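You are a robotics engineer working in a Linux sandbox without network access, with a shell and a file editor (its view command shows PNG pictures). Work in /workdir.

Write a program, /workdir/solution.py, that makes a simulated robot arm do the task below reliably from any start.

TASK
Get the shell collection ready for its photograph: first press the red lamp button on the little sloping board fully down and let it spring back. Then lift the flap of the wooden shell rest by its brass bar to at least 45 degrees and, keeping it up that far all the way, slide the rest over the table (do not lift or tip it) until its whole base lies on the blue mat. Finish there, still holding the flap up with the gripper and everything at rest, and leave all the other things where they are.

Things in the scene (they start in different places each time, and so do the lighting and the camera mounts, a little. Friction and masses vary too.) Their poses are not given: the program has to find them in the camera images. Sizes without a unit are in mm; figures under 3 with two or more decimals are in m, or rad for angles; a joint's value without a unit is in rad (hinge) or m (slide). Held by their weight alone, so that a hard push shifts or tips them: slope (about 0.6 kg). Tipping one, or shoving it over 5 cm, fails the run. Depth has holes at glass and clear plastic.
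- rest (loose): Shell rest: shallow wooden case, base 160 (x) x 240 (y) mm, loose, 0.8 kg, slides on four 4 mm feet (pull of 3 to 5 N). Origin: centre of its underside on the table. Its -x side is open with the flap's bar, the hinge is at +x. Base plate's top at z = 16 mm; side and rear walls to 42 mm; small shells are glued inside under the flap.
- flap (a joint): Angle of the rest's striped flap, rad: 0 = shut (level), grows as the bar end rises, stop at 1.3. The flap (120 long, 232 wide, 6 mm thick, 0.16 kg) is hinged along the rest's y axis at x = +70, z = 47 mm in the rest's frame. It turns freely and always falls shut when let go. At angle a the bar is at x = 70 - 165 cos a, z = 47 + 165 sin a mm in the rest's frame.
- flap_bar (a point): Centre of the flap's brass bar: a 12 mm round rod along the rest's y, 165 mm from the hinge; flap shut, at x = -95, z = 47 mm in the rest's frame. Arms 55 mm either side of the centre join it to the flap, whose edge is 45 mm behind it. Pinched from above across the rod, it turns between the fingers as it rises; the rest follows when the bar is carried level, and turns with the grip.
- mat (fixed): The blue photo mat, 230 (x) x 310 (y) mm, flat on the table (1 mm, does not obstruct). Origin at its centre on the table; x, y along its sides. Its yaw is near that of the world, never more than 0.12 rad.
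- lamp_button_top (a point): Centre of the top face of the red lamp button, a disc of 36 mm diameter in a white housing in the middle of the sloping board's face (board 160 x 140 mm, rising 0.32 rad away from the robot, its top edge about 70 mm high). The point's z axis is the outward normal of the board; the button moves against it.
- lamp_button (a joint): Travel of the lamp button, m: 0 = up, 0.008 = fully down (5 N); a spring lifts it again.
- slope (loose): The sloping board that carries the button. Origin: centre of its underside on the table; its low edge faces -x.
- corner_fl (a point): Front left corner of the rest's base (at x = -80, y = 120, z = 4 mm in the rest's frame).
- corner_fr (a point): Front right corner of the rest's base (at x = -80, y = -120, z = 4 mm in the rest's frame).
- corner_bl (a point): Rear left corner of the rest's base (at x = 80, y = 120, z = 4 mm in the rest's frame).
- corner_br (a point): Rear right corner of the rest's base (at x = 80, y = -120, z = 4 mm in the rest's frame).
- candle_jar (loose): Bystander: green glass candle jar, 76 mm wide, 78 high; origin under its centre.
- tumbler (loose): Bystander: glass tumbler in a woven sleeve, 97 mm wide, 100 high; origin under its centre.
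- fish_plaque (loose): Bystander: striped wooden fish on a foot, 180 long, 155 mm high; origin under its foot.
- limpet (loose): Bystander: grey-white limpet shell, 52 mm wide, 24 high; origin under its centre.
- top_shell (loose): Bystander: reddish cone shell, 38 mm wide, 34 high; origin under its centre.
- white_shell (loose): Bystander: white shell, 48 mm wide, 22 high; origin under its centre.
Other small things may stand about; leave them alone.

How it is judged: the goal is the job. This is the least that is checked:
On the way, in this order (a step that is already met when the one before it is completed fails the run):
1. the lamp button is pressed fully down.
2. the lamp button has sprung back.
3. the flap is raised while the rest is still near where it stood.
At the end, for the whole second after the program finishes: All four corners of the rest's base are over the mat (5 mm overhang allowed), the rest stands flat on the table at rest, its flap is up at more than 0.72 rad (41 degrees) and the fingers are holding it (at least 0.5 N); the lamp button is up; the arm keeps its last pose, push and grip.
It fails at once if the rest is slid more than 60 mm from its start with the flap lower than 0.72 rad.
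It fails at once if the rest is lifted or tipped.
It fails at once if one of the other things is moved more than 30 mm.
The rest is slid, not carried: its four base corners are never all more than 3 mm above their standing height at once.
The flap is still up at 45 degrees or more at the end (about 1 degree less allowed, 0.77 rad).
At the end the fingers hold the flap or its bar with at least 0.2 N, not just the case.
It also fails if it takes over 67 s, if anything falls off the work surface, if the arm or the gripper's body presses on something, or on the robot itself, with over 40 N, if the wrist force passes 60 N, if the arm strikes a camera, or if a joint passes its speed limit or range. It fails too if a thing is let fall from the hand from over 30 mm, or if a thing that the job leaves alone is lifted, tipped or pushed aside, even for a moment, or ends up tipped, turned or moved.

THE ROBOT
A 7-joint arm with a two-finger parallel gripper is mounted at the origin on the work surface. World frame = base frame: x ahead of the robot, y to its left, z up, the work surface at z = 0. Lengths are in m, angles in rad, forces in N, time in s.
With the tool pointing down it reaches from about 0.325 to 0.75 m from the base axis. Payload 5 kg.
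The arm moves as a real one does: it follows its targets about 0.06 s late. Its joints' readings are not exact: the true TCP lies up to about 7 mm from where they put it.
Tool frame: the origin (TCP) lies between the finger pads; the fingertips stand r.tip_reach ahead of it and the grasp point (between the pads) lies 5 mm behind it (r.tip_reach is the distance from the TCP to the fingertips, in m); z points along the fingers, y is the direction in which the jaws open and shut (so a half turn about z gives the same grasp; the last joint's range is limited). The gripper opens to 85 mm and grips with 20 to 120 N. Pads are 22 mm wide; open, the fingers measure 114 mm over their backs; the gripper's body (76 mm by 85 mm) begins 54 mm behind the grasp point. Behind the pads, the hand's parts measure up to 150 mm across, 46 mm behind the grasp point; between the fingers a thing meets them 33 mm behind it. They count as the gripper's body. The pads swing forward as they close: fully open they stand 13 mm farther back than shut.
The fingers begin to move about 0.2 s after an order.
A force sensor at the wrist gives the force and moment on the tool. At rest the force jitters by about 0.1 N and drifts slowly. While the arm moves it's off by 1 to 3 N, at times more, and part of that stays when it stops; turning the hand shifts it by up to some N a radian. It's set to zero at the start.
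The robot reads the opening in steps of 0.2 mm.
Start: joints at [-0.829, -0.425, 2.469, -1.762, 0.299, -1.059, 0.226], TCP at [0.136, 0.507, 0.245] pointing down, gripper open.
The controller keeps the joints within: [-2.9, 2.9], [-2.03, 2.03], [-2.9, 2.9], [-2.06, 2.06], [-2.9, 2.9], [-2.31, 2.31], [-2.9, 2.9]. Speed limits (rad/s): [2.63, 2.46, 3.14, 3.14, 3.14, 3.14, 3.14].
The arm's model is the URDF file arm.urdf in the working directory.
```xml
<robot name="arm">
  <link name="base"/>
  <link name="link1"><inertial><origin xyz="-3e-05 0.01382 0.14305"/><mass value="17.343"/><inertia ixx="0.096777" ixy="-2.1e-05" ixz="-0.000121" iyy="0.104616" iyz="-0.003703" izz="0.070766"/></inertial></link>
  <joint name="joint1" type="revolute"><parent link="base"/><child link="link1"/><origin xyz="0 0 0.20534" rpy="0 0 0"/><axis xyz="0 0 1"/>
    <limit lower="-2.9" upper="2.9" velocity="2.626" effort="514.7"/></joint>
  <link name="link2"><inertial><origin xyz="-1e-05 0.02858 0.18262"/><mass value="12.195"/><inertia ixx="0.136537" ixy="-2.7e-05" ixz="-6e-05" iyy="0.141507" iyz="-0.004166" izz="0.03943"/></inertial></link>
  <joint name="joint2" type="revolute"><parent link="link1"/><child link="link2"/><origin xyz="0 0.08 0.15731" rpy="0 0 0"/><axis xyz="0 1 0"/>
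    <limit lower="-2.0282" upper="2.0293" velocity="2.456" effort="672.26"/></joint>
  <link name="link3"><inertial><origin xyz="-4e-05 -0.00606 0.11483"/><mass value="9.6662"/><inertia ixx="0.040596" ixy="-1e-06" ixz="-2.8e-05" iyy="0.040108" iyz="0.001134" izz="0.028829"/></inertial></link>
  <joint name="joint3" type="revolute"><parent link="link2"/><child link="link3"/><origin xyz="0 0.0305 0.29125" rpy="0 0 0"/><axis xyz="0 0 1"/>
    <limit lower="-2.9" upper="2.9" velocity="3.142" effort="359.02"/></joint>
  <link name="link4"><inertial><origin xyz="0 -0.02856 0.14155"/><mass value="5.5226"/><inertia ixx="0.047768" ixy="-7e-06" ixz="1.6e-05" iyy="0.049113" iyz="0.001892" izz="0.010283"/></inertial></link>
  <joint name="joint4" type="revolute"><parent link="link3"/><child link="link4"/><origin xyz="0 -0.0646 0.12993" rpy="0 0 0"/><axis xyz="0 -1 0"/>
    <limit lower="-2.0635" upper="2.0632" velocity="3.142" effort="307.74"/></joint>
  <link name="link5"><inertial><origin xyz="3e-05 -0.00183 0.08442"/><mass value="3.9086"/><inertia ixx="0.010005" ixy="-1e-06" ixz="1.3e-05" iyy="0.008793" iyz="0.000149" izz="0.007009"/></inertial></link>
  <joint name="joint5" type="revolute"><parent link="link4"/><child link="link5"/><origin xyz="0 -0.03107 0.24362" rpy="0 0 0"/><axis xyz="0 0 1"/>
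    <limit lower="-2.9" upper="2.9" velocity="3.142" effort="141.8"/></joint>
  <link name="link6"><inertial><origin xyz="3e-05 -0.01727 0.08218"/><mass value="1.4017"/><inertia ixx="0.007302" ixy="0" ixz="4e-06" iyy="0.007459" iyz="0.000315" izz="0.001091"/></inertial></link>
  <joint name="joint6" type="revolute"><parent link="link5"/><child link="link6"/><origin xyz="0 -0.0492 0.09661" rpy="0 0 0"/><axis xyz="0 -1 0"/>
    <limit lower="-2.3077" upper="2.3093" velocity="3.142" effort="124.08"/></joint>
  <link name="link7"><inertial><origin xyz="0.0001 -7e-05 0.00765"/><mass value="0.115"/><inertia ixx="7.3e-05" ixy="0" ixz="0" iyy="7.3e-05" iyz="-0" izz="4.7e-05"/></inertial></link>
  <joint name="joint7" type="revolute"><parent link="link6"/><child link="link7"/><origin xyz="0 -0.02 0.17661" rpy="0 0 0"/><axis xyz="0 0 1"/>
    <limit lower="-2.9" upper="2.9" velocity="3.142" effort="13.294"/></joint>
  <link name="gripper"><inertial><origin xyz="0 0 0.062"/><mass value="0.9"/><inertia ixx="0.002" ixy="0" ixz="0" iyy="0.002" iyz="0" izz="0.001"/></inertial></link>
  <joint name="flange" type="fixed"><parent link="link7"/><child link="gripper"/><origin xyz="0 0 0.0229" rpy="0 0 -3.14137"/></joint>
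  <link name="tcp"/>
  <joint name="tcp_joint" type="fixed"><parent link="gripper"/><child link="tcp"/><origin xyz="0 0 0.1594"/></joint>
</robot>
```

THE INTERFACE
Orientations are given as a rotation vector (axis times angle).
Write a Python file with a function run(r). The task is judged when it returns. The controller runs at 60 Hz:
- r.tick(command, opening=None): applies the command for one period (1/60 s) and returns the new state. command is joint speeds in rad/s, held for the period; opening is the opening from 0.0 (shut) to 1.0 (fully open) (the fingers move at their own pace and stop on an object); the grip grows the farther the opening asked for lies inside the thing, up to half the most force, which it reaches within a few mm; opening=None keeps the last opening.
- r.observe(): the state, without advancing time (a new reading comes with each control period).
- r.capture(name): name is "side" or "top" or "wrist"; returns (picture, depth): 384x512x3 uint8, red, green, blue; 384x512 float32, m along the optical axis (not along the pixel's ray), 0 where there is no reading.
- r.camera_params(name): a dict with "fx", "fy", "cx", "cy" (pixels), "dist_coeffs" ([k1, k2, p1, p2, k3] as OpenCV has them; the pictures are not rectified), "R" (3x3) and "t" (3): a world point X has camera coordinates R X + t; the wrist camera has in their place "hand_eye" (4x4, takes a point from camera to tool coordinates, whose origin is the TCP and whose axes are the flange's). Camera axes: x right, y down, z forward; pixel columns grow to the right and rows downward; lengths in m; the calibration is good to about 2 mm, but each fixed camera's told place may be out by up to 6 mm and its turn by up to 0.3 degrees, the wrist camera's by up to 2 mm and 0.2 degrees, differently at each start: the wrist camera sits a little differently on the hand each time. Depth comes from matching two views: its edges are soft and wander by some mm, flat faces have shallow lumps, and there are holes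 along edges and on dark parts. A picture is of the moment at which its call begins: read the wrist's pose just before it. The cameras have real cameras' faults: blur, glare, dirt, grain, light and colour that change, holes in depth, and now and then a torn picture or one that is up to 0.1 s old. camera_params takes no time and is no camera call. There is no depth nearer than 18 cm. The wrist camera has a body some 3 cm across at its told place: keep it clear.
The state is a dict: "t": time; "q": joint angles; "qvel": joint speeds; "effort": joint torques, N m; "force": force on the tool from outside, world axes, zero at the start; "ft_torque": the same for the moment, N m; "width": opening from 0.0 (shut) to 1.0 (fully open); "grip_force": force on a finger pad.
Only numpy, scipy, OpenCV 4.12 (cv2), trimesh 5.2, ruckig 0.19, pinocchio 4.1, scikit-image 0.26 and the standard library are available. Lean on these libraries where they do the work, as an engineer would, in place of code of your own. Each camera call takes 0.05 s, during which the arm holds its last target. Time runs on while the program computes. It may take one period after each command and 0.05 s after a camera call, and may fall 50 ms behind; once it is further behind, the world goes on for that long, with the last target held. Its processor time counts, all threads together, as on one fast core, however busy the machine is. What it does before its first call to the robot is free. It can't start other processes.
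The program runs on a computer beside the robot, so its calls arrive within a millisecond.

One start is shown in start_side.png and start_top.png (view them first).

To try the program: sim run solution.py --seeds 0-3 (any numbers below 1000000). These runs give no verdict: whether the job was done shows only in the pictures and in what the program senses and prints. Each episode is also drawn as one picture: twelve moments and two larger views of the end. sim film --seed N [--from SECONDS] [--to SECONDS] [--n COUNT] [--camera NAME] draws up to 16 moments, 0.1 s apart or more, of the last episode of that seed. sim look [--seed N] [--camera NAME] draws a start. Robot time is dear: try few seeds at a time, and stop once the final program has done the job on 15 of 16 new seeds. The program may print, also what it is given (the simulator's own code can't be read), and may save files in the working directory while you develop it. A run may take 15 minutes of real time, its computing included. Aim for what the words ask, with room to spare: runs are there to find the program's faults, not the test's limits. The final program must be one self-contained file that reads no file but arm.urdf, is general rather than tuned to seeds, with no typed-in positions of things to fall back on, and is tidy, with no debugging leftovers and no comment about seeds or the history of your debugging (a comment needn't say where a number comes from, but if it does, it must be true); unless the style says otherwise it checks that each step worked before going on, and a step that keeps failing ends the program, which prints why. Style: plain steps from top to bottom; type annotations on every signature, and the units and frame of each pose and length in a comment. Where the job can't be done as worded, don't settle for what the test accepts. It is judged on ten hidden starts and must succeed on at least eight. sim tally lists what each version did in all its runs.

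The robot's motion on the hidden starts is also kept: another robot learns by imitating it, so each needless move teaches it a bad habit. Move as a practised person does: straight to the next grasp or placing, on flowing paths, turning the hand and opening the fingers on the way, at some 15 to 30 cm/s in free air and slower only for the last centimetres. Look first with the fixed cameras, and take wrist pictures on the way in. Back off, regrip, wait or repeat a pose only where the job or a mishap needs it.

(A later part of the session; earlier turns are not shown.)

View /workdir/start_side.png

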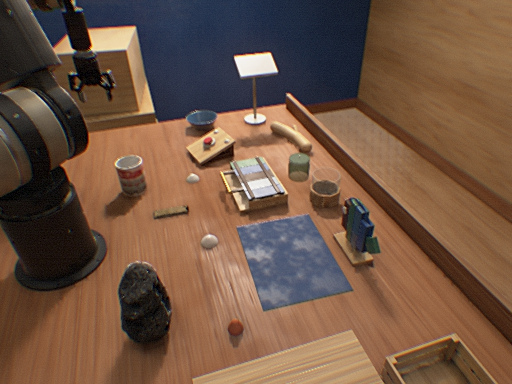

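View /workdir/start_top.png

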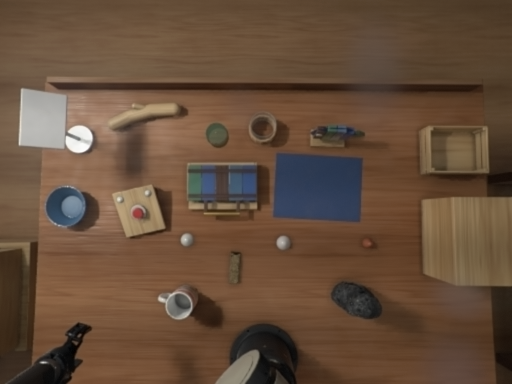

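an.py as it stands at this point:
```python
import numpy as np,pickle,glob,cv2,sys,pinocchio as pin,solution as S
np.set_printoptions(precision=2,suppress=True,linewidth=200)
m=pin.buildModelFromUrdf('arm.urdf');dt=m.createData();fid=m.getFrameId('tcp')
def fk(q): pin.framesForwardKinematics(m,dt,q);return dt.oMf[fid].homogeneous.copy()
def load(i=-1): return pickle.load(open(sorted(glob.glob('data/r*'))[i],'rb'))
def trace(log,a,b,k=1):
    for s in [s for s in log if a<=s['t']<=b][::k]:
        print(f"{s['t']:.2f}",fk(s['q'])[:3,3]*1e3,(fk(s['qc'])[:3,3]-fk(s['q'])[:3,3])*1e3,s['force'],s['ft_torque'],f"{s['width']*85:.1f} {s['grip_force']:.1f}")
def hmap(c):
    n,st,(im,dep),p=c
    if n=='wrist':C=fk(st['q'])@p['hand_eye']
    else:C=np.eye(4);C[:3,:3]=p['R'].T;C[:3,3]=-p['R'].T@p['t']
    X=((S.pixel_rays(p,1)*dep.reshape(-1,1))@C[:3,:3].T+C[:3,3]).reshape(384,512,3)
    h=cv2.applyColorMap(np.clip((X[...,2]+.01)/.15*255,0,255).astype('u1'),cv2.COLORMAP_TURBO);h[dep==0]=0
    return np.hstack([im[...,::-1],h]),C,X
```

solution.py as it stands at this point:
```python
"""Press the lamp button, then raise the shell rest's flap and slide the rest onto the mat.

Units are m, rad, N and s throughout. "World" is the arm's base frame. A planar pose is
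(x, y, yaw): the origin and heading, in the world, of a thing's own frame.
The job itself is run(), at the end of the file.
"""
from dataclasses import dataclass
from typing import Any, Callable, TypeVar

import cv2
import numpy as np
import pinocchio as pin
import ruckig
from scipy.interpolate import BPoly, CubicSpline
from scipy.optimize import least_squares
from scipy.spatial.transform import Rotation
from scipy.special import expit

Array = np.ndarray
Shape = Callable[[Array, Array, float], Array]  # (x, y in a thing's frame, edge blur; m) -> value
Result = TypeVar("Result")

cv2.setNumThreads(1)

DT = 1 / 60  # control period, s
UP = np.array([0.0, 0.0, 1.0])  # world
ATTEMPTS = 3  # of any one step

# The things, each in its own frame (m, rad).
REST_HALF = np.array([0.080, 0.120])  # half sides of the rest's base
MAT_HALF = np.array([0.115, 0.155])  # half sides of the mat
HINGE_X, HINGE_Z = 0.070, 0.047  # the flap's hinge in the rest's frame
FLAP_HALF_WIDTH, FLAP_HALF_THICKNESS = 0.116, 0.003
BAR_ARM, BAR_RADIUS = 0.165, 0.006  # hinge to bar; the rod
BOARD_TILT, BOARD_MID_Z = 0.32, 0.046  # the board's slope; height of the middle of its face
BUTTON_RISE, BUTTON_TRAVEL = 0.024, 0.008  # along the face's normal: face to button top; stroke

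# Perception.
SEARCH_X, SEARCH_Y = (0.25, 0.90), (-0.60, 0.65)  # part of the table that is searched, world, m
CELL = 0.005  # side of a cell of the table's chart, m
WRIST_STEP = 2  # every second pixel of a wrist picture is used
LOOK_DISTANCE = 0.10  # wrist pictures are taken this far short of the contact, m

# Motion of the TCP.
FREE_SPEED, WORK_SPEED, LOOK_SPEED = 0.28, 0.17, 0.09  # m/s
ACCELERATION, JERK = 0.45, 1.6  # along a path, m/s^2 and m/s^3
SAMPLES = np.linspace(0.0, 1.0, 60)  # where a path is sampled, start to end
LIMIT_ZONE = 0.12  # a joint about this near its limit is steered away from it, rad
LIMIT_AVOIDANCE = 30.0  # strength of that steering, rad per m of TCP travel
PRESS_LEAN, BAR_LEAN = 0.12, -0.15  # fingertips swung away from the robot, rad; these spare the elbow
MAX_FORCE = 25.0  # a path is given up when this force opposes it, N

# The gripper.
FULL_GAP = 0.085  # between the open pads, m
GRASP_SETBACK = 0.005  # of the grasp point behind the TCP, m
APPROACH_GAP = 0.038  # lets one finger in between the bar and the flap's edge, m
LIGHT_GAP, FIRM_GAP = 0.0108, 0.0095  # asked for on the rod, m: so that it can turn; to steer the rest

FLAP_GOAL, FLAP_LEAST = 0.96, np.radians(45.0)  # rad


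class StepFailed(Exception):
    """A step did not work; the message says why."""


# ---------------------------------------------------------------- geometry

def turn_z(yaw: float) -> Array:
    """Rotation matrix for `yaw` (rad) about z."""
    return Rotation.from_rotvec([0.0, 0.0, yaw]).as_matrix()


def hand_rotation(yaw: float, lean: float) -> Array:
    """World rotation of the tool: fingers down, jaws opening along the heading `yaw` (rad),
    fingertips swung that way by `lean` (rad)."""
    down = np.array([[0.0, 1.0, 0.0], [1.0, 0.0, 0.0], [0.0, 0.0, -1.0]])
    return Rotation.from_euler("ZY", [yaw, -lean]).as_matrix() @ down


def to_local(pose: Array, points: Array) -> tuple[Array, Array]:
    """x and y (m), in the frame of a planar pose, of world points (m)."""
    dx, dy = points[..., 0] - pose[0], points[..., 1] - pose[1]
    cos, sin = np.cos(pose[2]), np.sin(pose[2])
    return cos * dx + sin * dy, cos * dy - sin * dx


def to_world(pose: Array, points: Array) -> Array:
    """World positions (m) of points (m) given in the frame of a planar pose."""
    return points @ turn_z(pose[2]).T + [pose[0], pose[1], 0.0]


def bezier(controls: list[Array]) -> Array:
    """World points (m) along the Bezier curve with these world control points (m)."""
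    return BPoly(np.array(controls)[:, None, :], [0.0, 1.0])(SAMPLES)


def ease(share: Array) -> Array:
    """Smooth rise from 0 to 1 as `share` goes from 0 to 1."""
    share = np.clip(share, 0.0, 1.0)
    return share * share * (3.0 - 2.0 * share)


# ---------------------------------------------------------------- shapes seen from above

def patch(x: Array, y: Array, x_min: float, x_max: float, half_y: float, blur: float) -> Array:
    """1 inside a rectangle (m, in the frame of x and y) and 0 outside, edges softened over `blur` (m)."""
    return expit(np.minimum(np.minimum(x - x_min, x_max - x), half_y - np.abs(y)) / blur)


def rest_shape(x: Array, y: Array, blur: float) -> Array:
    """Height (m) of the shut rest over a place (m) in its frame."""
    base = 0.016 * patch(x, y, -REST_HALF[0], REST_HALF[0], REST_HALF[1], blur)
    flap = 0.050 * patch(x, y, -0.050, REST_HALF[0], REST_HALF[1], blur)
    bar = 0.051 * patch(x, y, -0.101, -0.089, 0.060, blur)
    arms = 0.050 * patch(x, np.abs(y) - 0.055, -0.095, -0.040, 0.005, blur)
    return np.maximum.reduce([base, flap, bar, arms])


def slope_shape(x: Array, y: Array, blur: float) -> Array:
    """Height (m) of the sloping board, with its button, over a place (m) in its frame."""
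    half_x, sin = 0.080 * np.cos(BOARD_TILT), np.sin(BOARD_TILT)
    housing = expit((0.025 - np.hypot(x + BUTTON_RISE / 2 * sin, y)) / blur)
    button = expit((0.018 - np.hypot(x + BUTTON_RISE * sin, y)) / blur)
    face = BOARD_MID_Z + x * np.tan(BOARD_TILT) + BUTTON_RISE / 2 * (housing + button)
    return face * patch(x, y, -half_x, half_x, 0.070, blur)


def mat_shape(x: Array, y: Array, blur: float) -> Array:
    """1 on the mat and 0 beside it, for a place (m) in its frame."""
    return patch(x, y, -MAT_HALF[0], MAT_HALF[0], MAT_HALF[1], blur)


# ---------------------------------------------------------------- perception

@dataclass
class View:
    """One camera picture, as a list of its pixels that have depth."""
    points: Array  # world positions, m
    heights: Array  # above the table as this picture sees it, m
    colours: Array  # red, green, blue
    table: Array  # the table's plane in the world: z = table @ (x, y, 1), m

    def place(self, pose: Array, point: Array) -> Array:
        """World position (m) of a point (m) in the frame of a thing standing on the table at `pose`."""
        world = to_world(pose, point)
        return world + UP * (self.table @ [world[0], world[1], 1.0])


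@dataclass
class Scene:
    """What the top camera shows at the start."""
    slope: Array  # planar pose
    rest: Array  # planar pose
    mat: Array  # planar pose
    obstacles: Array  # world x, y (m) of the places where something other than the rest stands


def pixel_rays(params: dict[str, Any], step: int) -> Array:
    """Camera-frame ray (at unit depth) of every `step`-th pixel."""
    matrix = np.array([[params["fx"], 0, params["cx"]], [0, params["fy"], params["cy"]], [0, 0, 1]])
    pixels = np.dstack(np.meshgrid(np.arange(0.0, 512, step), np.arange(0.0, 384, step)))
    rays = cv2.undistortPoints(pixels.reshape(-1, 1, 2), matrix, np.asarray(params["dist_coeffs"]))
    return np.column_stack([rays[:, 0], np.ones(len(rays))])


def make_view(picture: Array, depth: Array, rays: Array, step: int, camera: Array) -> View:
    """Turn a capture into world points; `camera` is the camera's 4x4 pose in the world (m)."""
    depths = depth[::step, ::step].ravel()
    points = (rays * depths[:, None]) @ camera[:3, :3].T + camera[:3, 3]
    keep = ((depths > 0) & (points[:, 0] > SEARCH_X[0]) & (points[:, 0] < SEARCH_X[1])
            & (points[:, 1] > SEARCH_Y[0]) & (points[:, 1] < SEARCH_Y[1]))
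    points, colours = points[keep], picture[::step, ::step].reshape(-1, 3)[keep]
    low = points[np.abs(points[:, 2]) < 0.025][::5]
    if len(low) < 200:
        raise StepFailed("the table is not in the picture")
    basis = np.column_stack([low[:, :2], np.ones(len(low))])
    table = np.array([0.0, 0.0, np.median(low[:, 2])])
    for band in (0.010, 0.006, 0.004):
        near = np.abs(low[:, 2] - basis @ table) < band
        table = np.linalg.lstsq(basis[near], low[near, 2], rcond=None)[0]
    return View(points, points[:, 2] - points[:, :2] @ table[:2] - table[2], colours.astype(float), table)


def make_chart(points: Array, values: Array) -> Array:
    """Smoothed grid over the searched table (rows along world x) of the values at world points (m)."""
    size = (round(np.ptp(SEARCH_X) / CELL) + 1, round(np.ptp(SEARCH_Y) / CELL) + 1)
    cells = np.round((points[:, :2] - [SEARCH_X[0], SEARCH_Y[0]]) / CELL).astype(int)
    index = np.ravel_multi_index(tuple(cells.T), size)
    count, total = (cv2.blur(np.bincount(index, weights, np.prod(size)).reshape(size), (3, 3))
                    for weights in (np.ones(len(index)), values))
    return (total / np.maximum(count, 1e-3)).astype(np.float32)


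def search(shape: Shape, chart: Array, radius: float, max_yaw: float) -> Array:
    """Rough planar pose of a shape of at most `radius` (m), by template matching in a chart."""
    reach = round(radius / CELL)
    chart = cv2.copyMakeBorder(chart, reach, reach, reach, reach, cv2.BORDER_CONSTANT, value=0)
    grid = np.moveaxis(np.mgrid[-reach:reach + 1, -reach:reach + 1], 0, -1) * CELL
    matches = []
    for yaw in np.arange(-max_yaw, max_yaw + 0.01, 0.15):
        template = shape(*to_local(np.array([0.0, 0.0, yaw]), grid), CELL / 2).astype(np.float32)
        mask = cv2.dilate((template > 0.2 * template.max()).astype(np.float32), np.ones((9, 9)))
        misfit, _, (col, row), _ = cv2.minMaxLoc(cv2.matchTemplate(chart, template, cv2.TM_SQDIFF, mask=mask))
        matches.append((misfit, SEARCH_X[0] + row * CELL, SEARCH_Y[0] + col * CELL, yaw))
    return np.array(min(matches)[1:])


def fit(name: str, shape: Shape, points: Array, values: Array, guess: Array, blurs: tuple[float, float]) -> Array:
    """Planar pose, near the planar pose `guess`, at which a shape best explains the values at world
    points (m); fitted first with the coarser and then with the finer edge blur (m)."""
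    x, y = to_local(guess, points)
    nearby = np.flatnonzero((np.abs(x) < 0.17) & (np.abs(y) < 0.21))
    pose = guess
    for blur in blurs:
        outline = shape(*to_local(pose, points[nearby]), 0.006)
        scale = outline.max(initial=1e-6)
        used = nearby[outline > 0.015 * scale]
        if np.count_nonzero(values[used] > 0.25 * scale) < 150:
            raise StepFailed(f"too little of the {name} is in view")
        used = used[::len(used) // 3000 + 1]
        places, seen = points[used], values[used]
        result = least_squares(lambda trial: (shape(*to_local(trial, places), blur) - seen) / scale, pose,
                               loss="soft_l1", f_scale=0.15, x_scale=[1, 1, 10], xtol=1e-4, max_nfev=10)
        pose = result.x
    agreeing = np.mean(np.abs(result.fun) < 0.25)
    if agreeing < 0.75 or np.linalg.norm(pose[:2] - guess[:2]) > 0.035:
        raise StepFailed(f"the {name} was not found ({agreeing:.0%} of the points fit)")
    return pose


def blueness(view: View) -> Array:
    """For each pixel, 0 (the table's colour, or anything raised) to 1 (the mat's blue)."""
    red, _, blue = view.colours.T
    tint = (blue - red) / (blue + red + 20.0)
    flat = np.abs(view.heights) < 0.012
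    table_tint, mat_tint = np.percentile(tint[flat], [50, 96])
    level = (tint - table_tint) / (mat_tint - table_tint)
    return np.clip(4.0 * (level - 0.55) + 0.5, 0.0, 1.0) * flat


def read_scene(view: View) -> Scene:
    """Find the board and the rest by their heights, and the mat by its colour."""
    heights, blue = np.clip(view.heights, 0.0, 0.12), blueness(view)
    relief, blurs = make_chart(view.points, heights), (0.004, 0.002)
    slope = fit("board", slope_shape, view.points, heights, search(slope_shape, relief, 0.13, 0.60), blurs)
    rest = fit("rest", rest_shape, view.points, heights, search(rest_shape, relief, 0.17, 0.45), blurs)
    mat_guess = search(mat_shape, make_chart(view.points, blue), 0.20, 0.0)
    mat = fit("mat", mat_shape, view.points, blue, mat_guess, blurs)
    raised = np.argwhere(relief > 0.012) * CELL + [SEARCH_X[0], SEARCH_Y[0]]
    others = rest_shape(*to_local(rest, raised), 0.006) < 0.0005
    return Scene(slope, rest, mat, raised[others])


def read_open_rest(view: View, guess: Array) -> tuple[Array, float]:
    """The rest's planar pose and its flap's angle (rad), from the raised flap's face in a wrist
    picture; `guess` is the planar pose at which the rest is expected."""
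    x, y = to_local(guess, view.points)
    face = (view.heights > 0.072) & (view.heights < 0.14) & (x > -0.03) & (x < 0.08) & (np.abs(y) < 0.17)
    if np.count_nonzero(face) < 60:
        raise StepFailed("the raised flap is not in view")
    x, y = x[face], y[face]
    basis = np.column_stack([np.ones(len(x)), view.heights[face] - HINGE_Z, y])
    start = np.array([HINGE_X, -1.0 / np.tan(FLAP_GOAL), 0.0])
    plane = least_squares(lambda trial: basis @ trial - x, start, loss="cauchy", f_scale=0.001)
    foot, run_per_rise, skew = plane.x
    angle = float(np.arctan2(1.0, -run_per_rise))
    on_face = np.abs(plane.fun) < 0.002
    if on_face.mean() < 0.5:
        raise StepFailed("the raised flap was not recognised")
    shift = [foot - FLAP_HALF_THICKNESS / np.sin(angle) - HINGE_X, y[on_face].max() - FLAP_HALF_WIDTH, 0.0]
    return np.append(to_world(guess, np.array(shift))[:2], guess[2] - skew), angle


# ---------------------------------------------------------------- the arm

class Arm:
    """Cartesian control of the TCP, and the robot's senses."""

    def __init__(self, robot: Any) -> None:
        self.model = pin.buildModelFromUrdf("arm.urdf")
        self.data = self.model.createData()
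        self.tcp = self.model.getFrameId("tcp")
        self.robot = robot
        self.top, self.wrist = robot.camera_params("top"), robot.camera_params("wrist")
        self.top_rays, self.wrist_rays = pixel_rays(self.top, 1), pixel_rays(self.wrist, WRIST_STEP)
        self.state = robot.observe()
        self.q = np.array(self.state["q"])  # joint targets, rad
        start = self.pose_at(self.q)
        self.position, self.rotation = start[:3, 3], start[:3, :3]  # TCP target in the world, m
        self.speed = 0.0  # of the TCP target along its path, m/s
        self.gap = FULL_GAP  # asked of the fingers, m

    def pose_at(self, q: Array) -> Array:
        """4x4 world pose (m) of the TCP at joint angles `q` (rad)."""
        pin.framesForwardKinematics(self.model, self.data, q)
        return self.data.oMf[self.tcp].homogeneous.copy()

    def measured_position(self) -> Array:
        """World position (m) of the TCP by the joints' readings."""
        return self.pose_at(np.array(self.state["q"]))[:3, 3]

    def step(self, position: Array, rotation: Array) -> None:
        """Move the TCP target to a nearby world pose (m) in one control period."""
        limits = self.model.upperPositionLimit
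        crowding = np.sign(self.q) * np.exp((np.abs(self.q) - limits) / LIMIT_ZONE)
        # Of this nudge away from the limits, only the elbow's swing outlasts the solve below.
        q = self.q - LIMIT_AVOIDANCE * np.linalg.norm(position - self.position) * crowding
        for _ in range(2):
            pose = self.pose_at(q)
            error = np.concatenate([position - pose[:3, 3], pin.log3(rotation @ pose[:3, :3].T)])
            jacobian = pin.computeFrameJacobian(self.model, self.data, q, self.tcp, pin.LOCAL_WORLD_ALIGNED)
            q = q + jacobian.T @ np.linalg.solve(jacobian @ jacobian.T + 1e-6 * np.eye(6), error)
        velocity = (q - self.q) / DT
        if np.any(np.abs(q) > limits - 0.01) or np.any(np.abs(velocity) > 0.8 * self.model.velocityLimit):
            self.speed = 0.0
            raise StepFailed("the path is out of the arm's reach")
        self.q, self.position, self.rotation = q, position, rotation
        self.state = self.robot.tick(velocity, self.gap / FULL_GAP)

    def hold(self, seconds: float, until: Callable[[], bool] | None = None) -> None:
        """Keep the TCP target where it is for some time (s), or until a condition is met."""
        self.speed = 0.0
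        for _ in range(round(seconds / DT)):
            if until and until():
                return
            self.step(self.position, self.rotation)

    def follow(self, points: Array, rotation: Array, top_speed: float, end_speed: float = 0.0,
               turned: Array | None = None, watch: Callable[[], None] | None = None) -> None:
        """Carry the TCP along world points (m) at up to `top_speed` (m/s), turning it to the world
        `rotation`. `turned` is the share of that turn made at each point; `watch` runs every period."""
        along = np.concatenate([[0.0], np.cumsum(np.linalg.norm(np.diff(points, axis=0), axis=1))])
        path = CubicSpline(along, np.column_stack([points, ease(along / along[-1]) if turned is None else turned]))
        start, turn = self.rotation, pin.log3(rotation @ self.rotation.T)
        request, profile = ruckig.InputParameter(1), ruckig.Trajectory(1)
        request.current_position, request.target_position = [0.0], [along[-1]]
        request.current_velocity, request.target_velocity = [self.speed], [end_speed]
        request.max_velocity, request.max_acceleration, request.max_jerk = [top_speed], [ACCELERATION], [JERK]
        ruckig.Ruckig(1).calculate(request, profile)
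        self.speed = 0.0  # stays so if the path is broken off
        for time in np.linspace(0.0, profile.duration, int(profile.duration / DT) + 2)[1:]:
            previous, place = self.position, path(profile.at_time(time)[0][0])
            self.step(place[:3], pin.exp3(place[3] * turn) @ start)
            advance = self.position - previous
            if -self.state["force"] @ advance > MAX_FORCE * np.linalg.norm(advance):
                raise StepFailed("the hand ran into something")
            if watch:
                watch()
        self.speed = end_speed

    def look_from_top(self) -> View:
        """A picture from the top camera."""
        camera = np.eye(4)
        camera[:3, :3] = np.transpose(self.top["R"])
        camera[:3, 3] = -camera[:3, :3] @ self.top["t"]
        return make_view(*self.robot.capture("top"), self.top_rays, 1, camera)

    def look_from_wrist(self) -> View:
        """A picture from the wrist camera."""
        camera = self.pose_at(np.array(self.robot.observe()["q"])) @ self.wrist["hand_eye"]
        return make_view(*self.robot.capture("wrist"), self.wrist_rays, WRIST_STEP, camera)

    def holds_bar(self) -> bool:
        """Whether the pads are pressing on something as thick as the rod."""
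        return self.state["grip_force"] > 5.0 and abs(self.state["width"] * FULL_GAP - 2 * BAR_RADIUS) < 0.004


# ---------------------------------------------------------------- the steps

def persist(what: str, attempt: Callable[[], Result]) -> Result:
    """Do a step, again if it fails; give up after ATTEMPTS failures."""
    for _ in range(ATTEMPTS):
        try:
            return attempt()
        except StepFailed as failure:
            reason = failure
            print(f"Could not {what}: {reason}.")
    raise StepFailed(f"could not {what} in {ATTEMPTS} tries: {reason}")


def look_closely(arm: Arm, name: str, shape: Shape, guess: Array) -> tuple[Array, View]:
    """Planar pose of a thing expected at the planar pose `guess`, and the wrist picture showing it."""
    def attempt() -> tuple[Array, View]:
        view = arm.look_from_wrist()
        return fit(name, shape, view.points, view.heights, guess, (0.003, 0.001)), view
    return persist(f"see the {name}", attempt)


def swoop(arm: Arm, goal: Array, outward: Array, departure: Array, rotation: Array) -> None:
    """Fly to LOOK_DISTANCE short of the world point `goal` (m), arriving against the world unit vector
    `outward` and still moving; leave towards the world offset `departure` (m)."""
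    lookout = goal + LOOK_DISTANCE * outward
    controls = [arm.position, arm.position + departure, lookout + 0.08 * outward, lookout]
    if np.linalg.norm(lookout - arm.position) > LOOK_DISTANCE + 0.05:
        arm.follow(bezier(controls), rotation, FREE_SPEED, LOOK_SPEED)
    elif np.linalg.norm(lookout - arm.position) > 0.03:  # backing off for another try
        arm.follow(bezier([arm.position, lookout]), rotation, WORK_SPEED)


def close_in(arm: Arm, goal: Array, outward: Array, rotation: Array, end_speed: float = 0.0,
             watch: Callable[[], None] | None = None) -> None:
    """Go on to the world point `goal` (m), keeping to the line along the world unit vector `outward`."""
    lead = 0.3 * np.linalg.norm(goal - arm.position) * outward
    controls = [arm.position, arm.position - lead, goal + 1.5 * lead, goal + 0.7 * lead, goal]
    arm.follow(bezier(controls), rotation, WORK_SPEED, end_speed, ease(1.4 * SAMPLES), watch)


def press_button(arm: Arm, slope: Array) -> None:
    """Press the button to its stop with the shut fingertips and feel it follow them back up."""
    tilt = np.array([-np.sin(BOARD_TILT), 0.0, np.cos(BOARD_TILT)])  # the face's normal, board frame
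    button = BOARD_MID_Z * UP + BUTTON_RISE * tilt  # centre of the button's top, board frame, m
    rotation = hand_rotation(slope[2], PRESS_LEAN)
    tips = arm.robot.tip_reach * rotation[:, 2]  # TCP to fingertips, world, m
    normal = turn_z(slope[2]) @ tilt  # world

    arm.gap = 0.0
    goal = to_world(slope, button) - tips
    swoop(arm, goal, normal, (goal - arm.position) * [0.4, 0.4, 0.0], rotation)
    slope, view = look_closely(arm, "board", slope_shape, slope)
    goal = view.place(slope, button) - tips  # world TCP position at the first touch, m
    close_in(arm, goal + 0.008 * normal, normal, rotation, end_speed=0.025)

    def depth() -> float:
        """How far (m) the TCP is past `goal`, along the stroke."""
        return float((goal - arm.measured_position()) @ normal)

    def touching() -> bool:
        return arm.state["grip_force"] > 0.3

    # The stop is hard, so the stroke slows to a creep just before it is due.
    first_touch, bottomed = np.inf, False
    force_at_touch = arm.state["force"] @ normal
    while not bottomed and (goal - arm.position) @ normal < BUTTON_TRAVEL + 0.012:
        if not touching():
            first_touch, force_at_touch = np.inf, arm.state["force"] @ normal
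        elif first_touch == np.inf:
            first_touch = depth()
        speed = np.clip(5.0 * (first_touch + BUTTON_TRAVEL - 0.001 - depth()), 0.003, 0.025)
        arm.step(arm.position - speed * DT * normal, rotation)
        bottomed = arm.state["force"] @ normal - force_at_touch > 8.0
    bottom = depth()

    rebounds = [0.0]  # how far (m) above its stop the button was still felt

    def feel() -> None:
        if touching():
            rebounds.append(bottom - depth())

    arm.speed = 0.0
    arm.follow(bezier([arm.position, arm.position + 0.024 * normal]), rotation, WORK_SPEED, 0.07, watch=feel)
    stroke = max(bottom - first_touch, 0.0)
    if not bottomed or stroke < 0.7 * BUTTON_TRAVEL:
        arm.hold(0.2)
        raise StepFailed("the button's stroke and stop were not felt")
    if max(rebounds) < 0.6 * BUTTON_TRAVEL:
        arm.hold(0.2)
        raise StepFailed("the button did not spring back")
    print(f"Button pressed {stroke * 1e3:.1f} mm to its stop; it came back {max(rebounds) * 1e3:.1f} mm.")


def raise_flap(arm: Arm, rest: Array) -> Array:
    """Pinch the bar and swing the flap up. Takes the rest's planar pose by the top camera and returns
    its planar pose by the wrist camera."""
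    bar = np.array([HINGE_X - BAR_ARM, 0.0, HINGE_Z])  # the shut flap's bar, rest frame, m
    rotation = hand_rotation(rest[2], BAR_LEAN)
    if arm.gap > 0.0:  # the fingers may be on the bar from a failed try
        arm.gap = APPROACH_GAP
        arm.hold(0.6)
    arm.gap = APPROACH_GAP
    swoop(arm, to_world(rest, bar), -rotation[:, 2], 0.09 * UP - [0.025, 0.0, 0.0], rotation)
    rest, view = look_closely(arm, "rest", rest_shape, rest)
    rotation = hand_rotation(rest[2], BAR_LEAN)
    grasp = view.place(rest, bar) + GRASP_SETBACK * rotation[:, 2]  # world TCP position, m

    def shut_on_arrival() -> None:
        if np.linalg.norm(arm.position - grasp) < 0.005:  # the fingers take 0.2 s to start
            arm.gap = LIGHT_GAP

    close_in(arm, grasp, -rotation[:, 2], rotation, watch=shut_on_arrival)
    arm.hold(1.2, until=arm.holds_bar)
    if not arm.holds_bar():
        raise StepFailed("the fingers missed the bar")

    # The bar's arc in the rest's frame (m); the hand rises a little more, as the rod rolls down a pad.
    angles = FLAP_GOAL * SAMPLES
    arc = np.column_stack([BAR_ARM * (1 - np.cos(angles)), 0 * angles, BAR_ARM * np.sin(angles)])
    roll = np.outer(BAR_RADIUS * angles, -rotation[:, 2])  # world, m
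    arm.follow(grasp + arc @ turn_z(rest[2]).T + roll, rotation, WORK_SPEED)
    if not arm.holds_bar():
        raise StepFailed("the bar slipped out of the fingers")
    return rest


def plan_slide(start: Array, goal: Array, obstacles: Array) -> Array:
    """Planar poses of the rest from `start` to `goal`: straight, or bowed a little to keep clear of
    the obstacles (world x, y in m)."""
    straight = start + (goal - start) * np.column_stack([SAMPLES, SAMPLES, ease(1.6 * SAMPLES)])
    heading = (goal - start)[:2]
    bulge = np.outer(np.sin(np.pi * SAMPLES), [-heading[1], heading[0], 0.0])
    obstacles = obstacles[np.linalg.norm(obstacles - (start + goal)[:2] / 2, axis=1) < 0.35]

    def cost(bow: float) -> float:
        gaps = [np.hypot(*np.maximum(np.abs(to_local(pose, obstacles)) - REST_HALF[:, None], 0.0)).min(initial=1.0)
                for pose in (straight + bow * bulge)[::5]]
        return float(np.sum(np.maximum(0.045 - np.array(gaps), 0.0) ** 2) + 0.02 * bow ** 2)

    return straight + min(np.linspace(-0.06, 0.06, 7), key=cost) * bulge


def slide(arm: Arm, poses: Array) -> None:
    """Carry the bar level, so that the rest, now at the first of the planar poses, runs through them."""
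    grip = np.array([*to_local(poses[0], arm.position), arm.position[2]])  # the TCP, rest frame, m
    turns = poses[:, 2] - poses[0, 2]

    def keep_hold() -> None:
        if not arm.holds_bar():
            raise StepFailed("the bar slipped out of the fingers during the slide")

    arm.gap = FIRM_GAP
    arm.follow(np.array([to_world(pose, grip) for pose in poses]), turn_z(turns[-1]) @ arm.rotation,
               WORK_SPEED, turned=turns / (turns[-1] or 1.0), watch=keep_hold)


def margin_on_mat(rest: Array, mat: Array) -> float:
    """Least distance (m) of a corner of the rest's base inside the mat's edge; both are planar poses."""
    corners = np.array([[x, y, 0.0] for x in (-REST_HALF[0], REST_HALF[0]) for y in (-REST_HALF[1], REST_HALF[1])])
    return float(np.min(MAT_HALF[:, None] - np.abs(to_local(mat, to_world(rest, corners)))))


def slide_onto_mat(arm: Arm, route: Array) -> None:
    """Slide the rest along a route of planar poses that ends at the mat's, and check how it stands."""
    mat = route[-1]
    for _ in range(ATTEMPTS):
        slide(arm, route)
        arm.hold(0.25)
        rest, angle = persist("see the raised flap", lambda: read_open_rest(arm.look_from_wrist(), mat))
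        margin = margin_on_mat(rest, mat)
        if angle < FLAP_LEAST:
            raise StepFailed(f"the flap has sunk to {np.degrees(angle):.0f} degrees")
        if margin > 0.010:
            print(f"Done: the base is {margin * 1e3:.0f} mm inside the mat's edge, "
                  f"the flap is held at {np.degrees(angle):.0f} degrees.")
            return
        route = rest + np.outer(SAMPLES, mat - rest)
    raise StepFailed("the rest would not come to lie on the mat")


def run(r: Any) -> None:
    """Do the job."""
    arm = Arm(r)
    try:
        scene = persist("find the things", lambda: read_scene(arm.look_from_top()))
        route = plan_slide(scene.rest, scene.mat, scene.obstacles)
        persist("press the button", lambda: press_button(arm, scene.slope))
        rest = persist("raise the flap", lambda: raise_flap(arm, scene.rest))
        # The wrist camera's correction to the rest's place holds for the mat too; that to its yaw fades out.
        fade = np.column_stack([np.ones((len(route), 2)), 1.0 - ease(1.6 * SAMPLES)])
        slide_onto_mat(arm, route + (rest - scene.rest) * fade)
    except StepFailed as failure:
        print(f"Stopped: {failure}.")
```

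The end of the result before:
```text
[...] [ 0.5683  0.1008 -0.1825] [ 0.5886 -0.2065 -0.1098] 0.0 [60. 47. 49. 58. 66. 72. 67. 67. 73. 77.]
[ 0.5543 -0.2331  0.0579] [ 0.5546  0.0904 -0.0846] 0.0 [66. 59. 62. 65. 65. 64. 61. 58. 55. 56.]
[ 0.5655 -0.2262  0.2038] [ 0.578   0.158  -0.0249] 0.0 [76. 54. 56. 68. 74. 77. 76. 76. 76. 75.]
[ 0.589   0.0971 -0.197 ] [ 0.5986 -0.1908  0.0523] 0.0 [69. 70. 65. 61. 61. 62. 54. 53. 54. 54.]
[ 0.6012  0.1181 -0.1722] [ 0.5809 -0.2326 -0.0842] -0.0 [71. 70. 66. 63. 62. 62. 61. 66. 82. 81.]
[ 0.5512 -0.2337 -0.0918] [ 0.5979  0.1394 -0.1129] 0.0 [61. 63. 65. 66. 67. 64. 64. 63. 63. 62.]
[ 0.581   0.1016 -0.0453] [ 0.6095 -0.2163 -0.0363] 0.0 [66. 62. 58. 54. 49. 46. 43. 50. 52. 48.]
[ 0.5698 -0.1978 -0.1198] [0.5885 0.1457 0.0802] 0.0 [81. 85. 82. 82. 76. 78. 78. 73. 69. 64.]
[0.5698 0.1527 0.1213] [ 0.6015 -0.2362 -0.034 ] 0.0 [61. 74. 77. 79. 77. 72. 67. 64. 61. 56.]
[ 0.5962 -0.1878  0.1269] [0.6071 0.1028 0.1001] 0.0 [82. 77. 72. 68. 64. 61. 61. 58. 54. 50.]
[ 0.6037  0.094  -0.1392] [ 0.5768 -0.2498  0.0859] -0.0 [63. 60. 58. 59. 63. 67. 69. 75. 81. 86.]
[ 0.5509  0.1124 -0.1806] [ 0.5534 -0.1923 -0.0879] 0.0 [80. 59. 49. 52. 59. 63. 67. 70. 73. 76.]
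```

```bash
cd /workdir; sed -i 's|len(used) // 3000 + 1|len(used) // 2000 + 1|' solution.py; cat solution.py rec.py > x.py; sim run x.py --seeds 0-2
```

```text
seed 0: ran (13.97 s, 0.09 s of it while the program computed)
  peaks (forces smoothed over 0.04 s; joint_speed as a share of its limit): {'wrist_N': 11.13, 'joint_speed': 0.29}
  printed:
    Button pressed 8.1 mm to its stop; it came back 7.4 mm.
    Done: the base is 31 mm inside the mat's edge, the flap is held at 54 degrees.
    data/r1799215953.12.pkl
seed 1: ran (15.44 s, 0.09 s of it while the program computed)
  peaks (forces smoothed over 0.04 s; joint_speed as a share of its limit): {'wrist_N': 12.02, 'joint_speed': 0.3}
  printed:
    Button pressed 8.2 mm to its stop; it came back 7.5 mm.
    Done: the base is 33 mm inside the mat's edge, the flap is held at 54 degrees.
    data/r1799215955.67.pkl
seed 2: ran (13.86 s, 0.07 s of it while the program computed)
  peaks (forces smoothed over 0.04 s; joint_speed as a share of its limit): {'wrist_N': 13.85, 'joint_speed': 0.23}
  printed:
    Button pressed 7.8 mm to its stop; it came back 7.3 mm.
    Done: the base is 30 mm inside the mat's edge, the flap is held at 54 degrees.
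    data/r1799215953.04.pkl
seed 0 drawn, picture: /workdir/pics/film_16_0.png
seed 1 drawn, picture: /workdir/pics/film_16_1.png
seed 2 drawn, picture: /workdir/pics/film_16_2.png
3 run
```

```bash
cd /workdir; python - <<'E'
from an import *
rows=[]
for i in (-3,-2,-1):
    log,caps=load(i);t=np.array([s['t'] for s in log]);P=np.array([fk(s['q'])[:3,3] for s in log]);F=np.array([s['force'] for s in log])
    V=np.linalg.norm(np.gradient(P,t,axis=0),axis=1);G=np.array([s['grip_force'] for s in log]);W=np.array([s['width'] for s in log])
    im=np.full((400,1600,3),255,'u1')
    for k in range(16):cv2.line(im,(k*100,0),(k*100,400),(225,)*3)
    for k in range(0,400,50):cv2.line(im,(0,k),(1600,k),(225,)*3)
    def pl(y,c):cv2.polylines(im,[np.c_[t*100,y].astype('i4')],False,c,1,cv2.LINE_AA)
    pl(200-V*500,(0,0,0));pl(200-G*2,(200,0,200));pl(200-W*100,(0,160,200))
    for k,c in enumerate([(0,0,255),(0,160,0),(255,0,0)]):pl(330-F[:,k]*10,c)
    rows.append(im);print([(round(a,2),round(b,2)) for a,b in zip(t[:-1],np.diff(t)) if b>.02],t[0])
cv2.imwrite('pics/a.png',np.vstack(rows))
E
sim film --seed 1 --from 7.5 --to 14 --n 12
```

View /workdir/pics/a.png

View /workdir/pics/film_16_1.png

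```text
[(np.float64(2.19), np.float64(0.07)), (np.float64(6.86), np.float64(0.07))] 0.1417
[(np.float64(2.31), np.float64(0.07)), (np.float64(7.06), np.float64(0.07))] 0.1583
[(np.float64(1.96), np.float64(0.07)), (np.float64(7.96), np.float64(0.07))] 0.1583
picture: /workdir/pics/part_0_1.png
```

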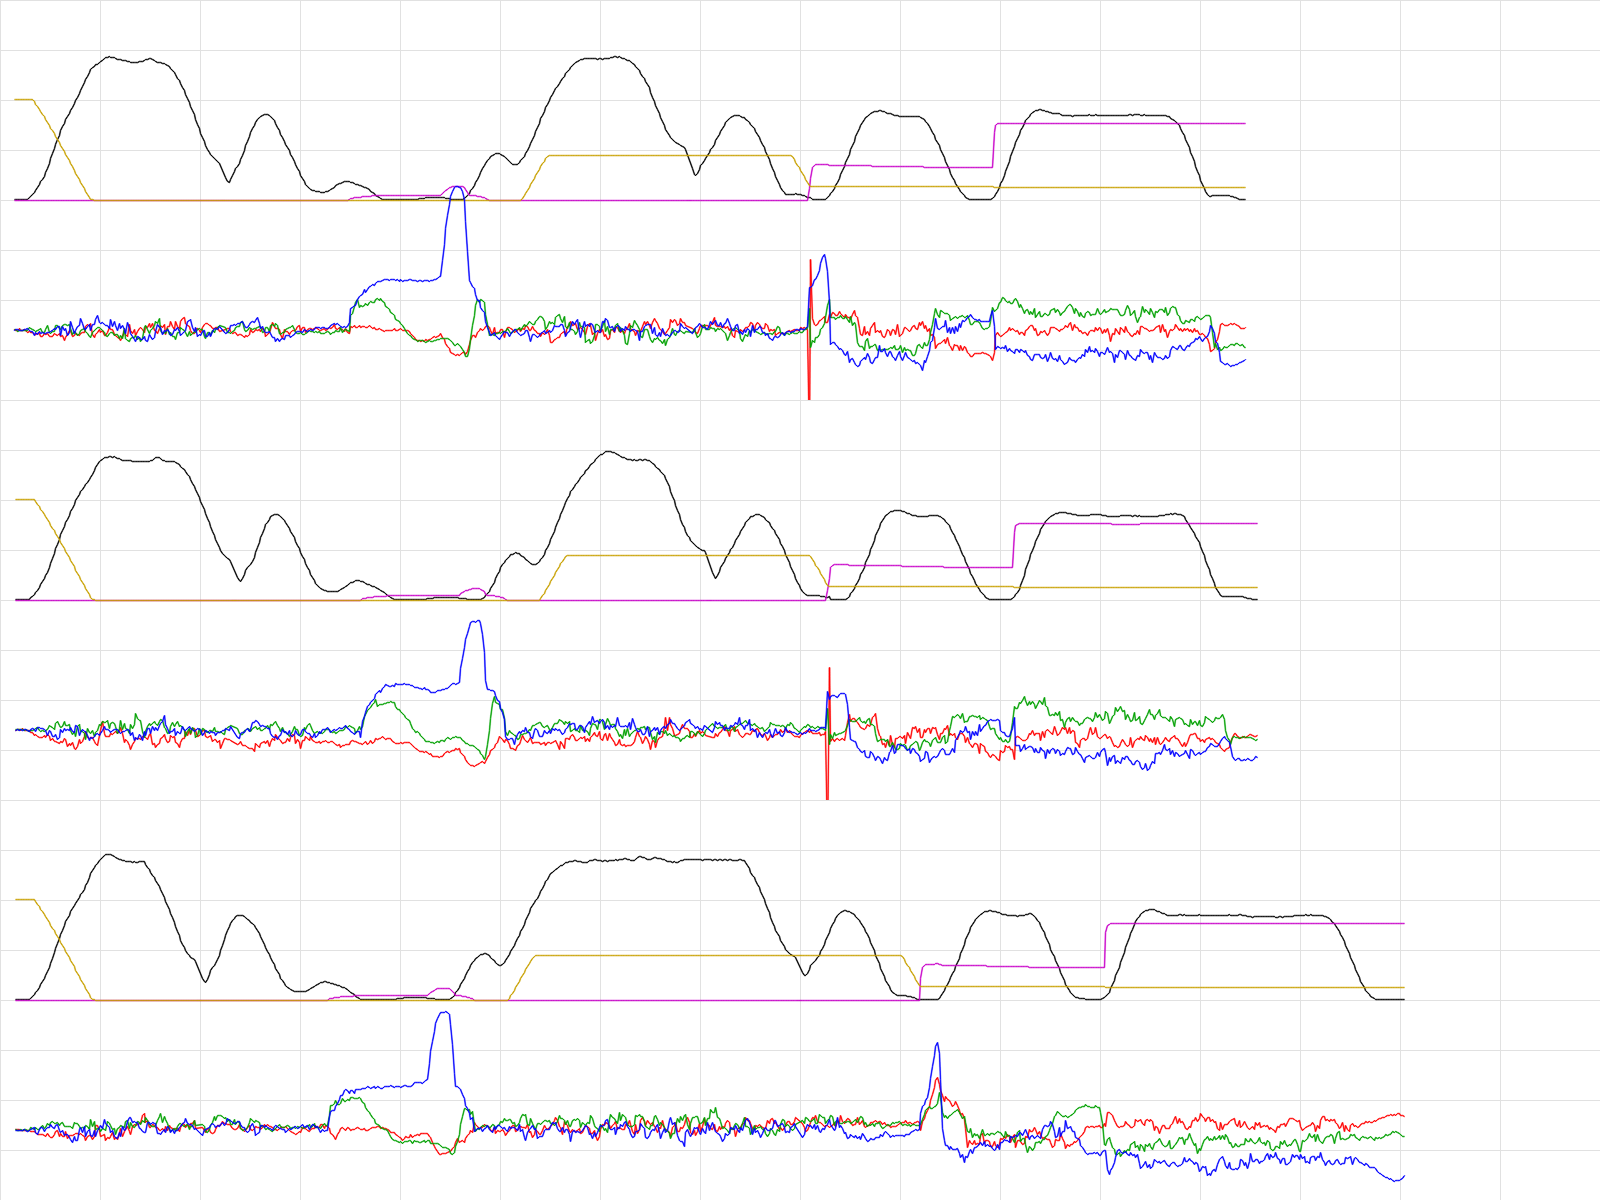

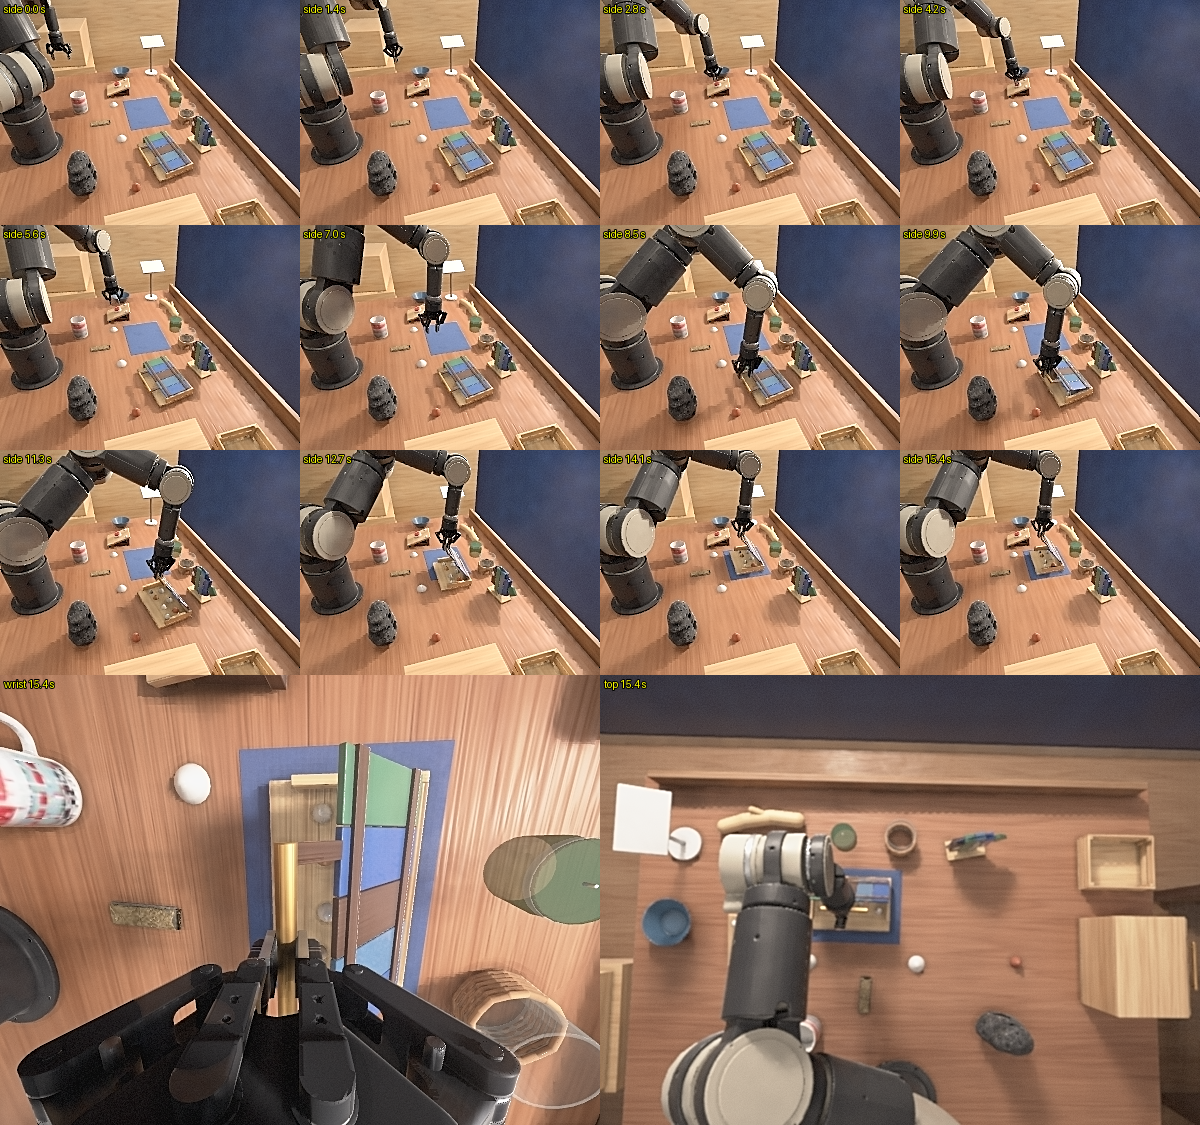

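```bash
cd /workdir; python - <<'E'
s=open('solution.py').read()
def rep(a,b):
    global s
    assert s.count(a)==1,a
    s=s.replace(a,b)
rep("0.28, 0.17, 0.09","0.28, 0.16, 0.13")
rep("depth()), 0.003, 0.025)","depth()), 0.004, 0.025)")
rep("""    table: Array  # the table's plane in the world: z = table @ (x, y, 1), m
""","""    table: Array  # the table's plane in the world: z = table @ (x, y, 1), m
    eye: Array  # world position of the camera, m
""")
rep("""    return View(points, points[:, 2] - points[:, :2] @ table[:2] - table[2], colours.astype(float), table)
""","""    heights = points[:, 2] - points[:, :2] @ table[:2] - table[2]
    return View(points, heights, colours.astype(float), table, camera[:3, 3])
""")
old=s[s.index("    x, y = to_local(guess, view.points)\n    face"):s.index("\n\n# ---------------------------------------------------------------- the arm")]
rep(old,'''    x, y = to_local(guess, view.points)
    rise = view.heights - HINGE_Z
    face = (rise > 0.025) & (rise < 0.09) & (x > -0.03) & (x < 0.08) & (np.abs(y) < 0.17)
    if np.count_nonzero(face) < 60:
        raise StepFailed("the raised flap is not in view")
    basis = np.column_stack([np.ones(len(x)), rise, y])
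    plane = least_squares(lambda trial: basis[face] @ trial - x[face], [HINGE_X, -1.0 / np.tan(FLAP_GOAL), 0.0],
                          loss="cauchy", f_scale=0.001)
    on_face = np.abs(plane.fun) < 0.002
    if on_face.mean() < 0.5:
        raise StepFailed("the raised flap was not recognised")
    foot, run_per_rise, skew = plane.x
    angle = float(np.arctan2(1.0, -run_per_rise))

    # Depth may have holes at the flap's left end, so that end is only bracketed: it lies between the
    # last point on the face and the first sight line that passes the face's plane to reach the table.
    eye_x, eye_y = to_local(guess, view.eye)
    eye = np.array([1.0, view.eye[2] - HINGE_Z, eye_y])
    behind, ahead = x - basis @ plane.x, eye @ plane.x - eye_x
    past = (view.heights < 0.01) & (behind > 0.0)
    crossings = eye + (basis[past] - eye) * (ahead / (ahead + behind[past]))[:, None]
    last_on = y[face][on_face].max()
    beside = (crossings[:, 1] > 0.025) & (crossings[:, 1] < 0.09) & (crossings[:, 2] > last_on)
    end = np.clip(FLAP_HALF_WIDTH, last_on, crossings[beside, 2].min(initial=np.inf))

    shift = np.array([foot - FLAP_HALF_THICKNESS / np.sin(angle) - HINGE_X, end - FLAP_HALF_WIDTH, 0.0])
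    return np.append(to_world(guess, shift)[:2], guess[2] - skew), angle
''')
rep('''    """Carry the bar level, so that the rest, now at the first of the planar poses, runs through them."""
    grip = np.array([*to_local(poses[0], arm.position), arm.position[2]])  # the TCP, rest frame, m
    turns = poses[:, 2] - poses[0, 2]

    def keep_hold() -> None:
        if not arm.holds_bar():
            raise StepFailed("the bar slipped out of the fingers during the slide")

    arm.gap = FIRM_GAP
    arm.follow(np.array([to_world(pose, grip) for pose in poses]), turn_z(turns[-1]) @ arm.rotation,
               WORK_SPEED, turned=turns / (turns[-1] or 1.0), watch=keep_hold)
''','''    """Carry the bar so that the rest, now at the first of the planar poses, runs through them."""
    grip = np.array([*to_local(poses[0], arm.position), arm.position[2]])  # the TCP, rest frame, m
    # A firmly held rod hardly turns, so the hand sinks a little on the way rather than risk lifting the hinge.
    points = np.array([to_world(pose, grip) for pose in poses]) - np.outer(SLIDE_SINK * SAMPLES, UP)
    turns = poses[:, 2] - poses[0, 2]

    def keep_hold() -> None:
        if not arm.holds_bar():
            raise StepFailed("the bar slipped out of the fingers during the slide")

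    arm.gap = FIRM_GAP
    arm.follow(points, turn_z(turns[-1]) @ arm.rotation, WORK_SPEED, 0.0, turns / (turns[-1] or 1.0), keep_hold)
    arm.gap = LIGHT_GAP  # lets the rest settle on its feet
    arm.hold(0.35)
    keep_hold()
''')
rep("        slide(arm, route)\n        arm.hold(0.25)\n","        slide(arm, route)\n")
rep("FLAP_GOAL, FLAP_LEAST = 0.96, np.radians(45.0)  # rad\n","FLAP_GOAL, FLAP_LEAST = 0.97, np.radians(45.0)  # the flap's angle, rad\nSLIDE_SINK = 0.002  # of the hand over the length of a slide, m\n")
open('solution.py','w').write(s)
E
cat > chk.py <<'E'
from an import *
np.set_printoptions(precision=4)
def view(c,st=2):
    _,C,X=hmap(c);return S.make_view(*c[2],S.pixel_rays(c[3],st),st,C)
def goal(caps):
    sc=S.read_scene(view(caps[0],1));v=view(caps[2]);r=S.fit('r',S.rest_shape,v.points,v.heights,sc.rest,(.003,.001))
    return sc,r,sc.mat+(r-sc.rest)*[1,1,0]
if __name__=='__main__':
  for i in(-3,-2,-1):
    log,caps=load(i);sc,r,g=goal(caps);v=view(caps[3])
    print(g,[(S.read_open_rest(v,g+[0,d,0])[0]-g) for d in(0,.03,-.03)])
    print(' table z',view(caps[2]).place(r,np.zeros(3))[2],v.place(g,np.zeros(3))[2])
    x,y=S.to_local(g,v.points);k=~((y>.06)&(v.heights>.06));v2=S.View(v.points[k],v.heights[k],v.colours[k],v.table,v.eye);print(' holes',S.read_open_rest(v2,g)[0]-g)
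E
python chk.py
```

```text
[ 0.5896 -0.2088 -0.1066] [array([ 0.0044, -0.0005, -0.002 ]), array([ 0.0076,  0.0292, -0.002 ]), array([ 0.0041, -0.0025, -0.002 ])]
 table z 0.0034728905793933243 0.003920488725260579
 holes [ 0.0043 -0.0005 -0.0024]
[ 0.602  -0.1906  0.0573] [array([ 0.0041,  0.0002, -0.0002]), array([ 0.0024,  0.0301, -0.0002]), array([ 0.0041, -0.0012, -0.0002])]
 table z 0.0036640620289370932 0.0042783004610438494
 holes [0.0039 0.0002 0.0011]
[ 0.5844  0.1498 -0.0211] [array([ 0.0023, -0.    ,  0.0004]), array([0.0029, 0.0299, 0.0004]), array([ 0.0023, -0.001 ,  0.0004])]
 table z 0.0038101483348831587 0.003544382266959394
 holes [ 0.0023 -0.     -0.0005]
```

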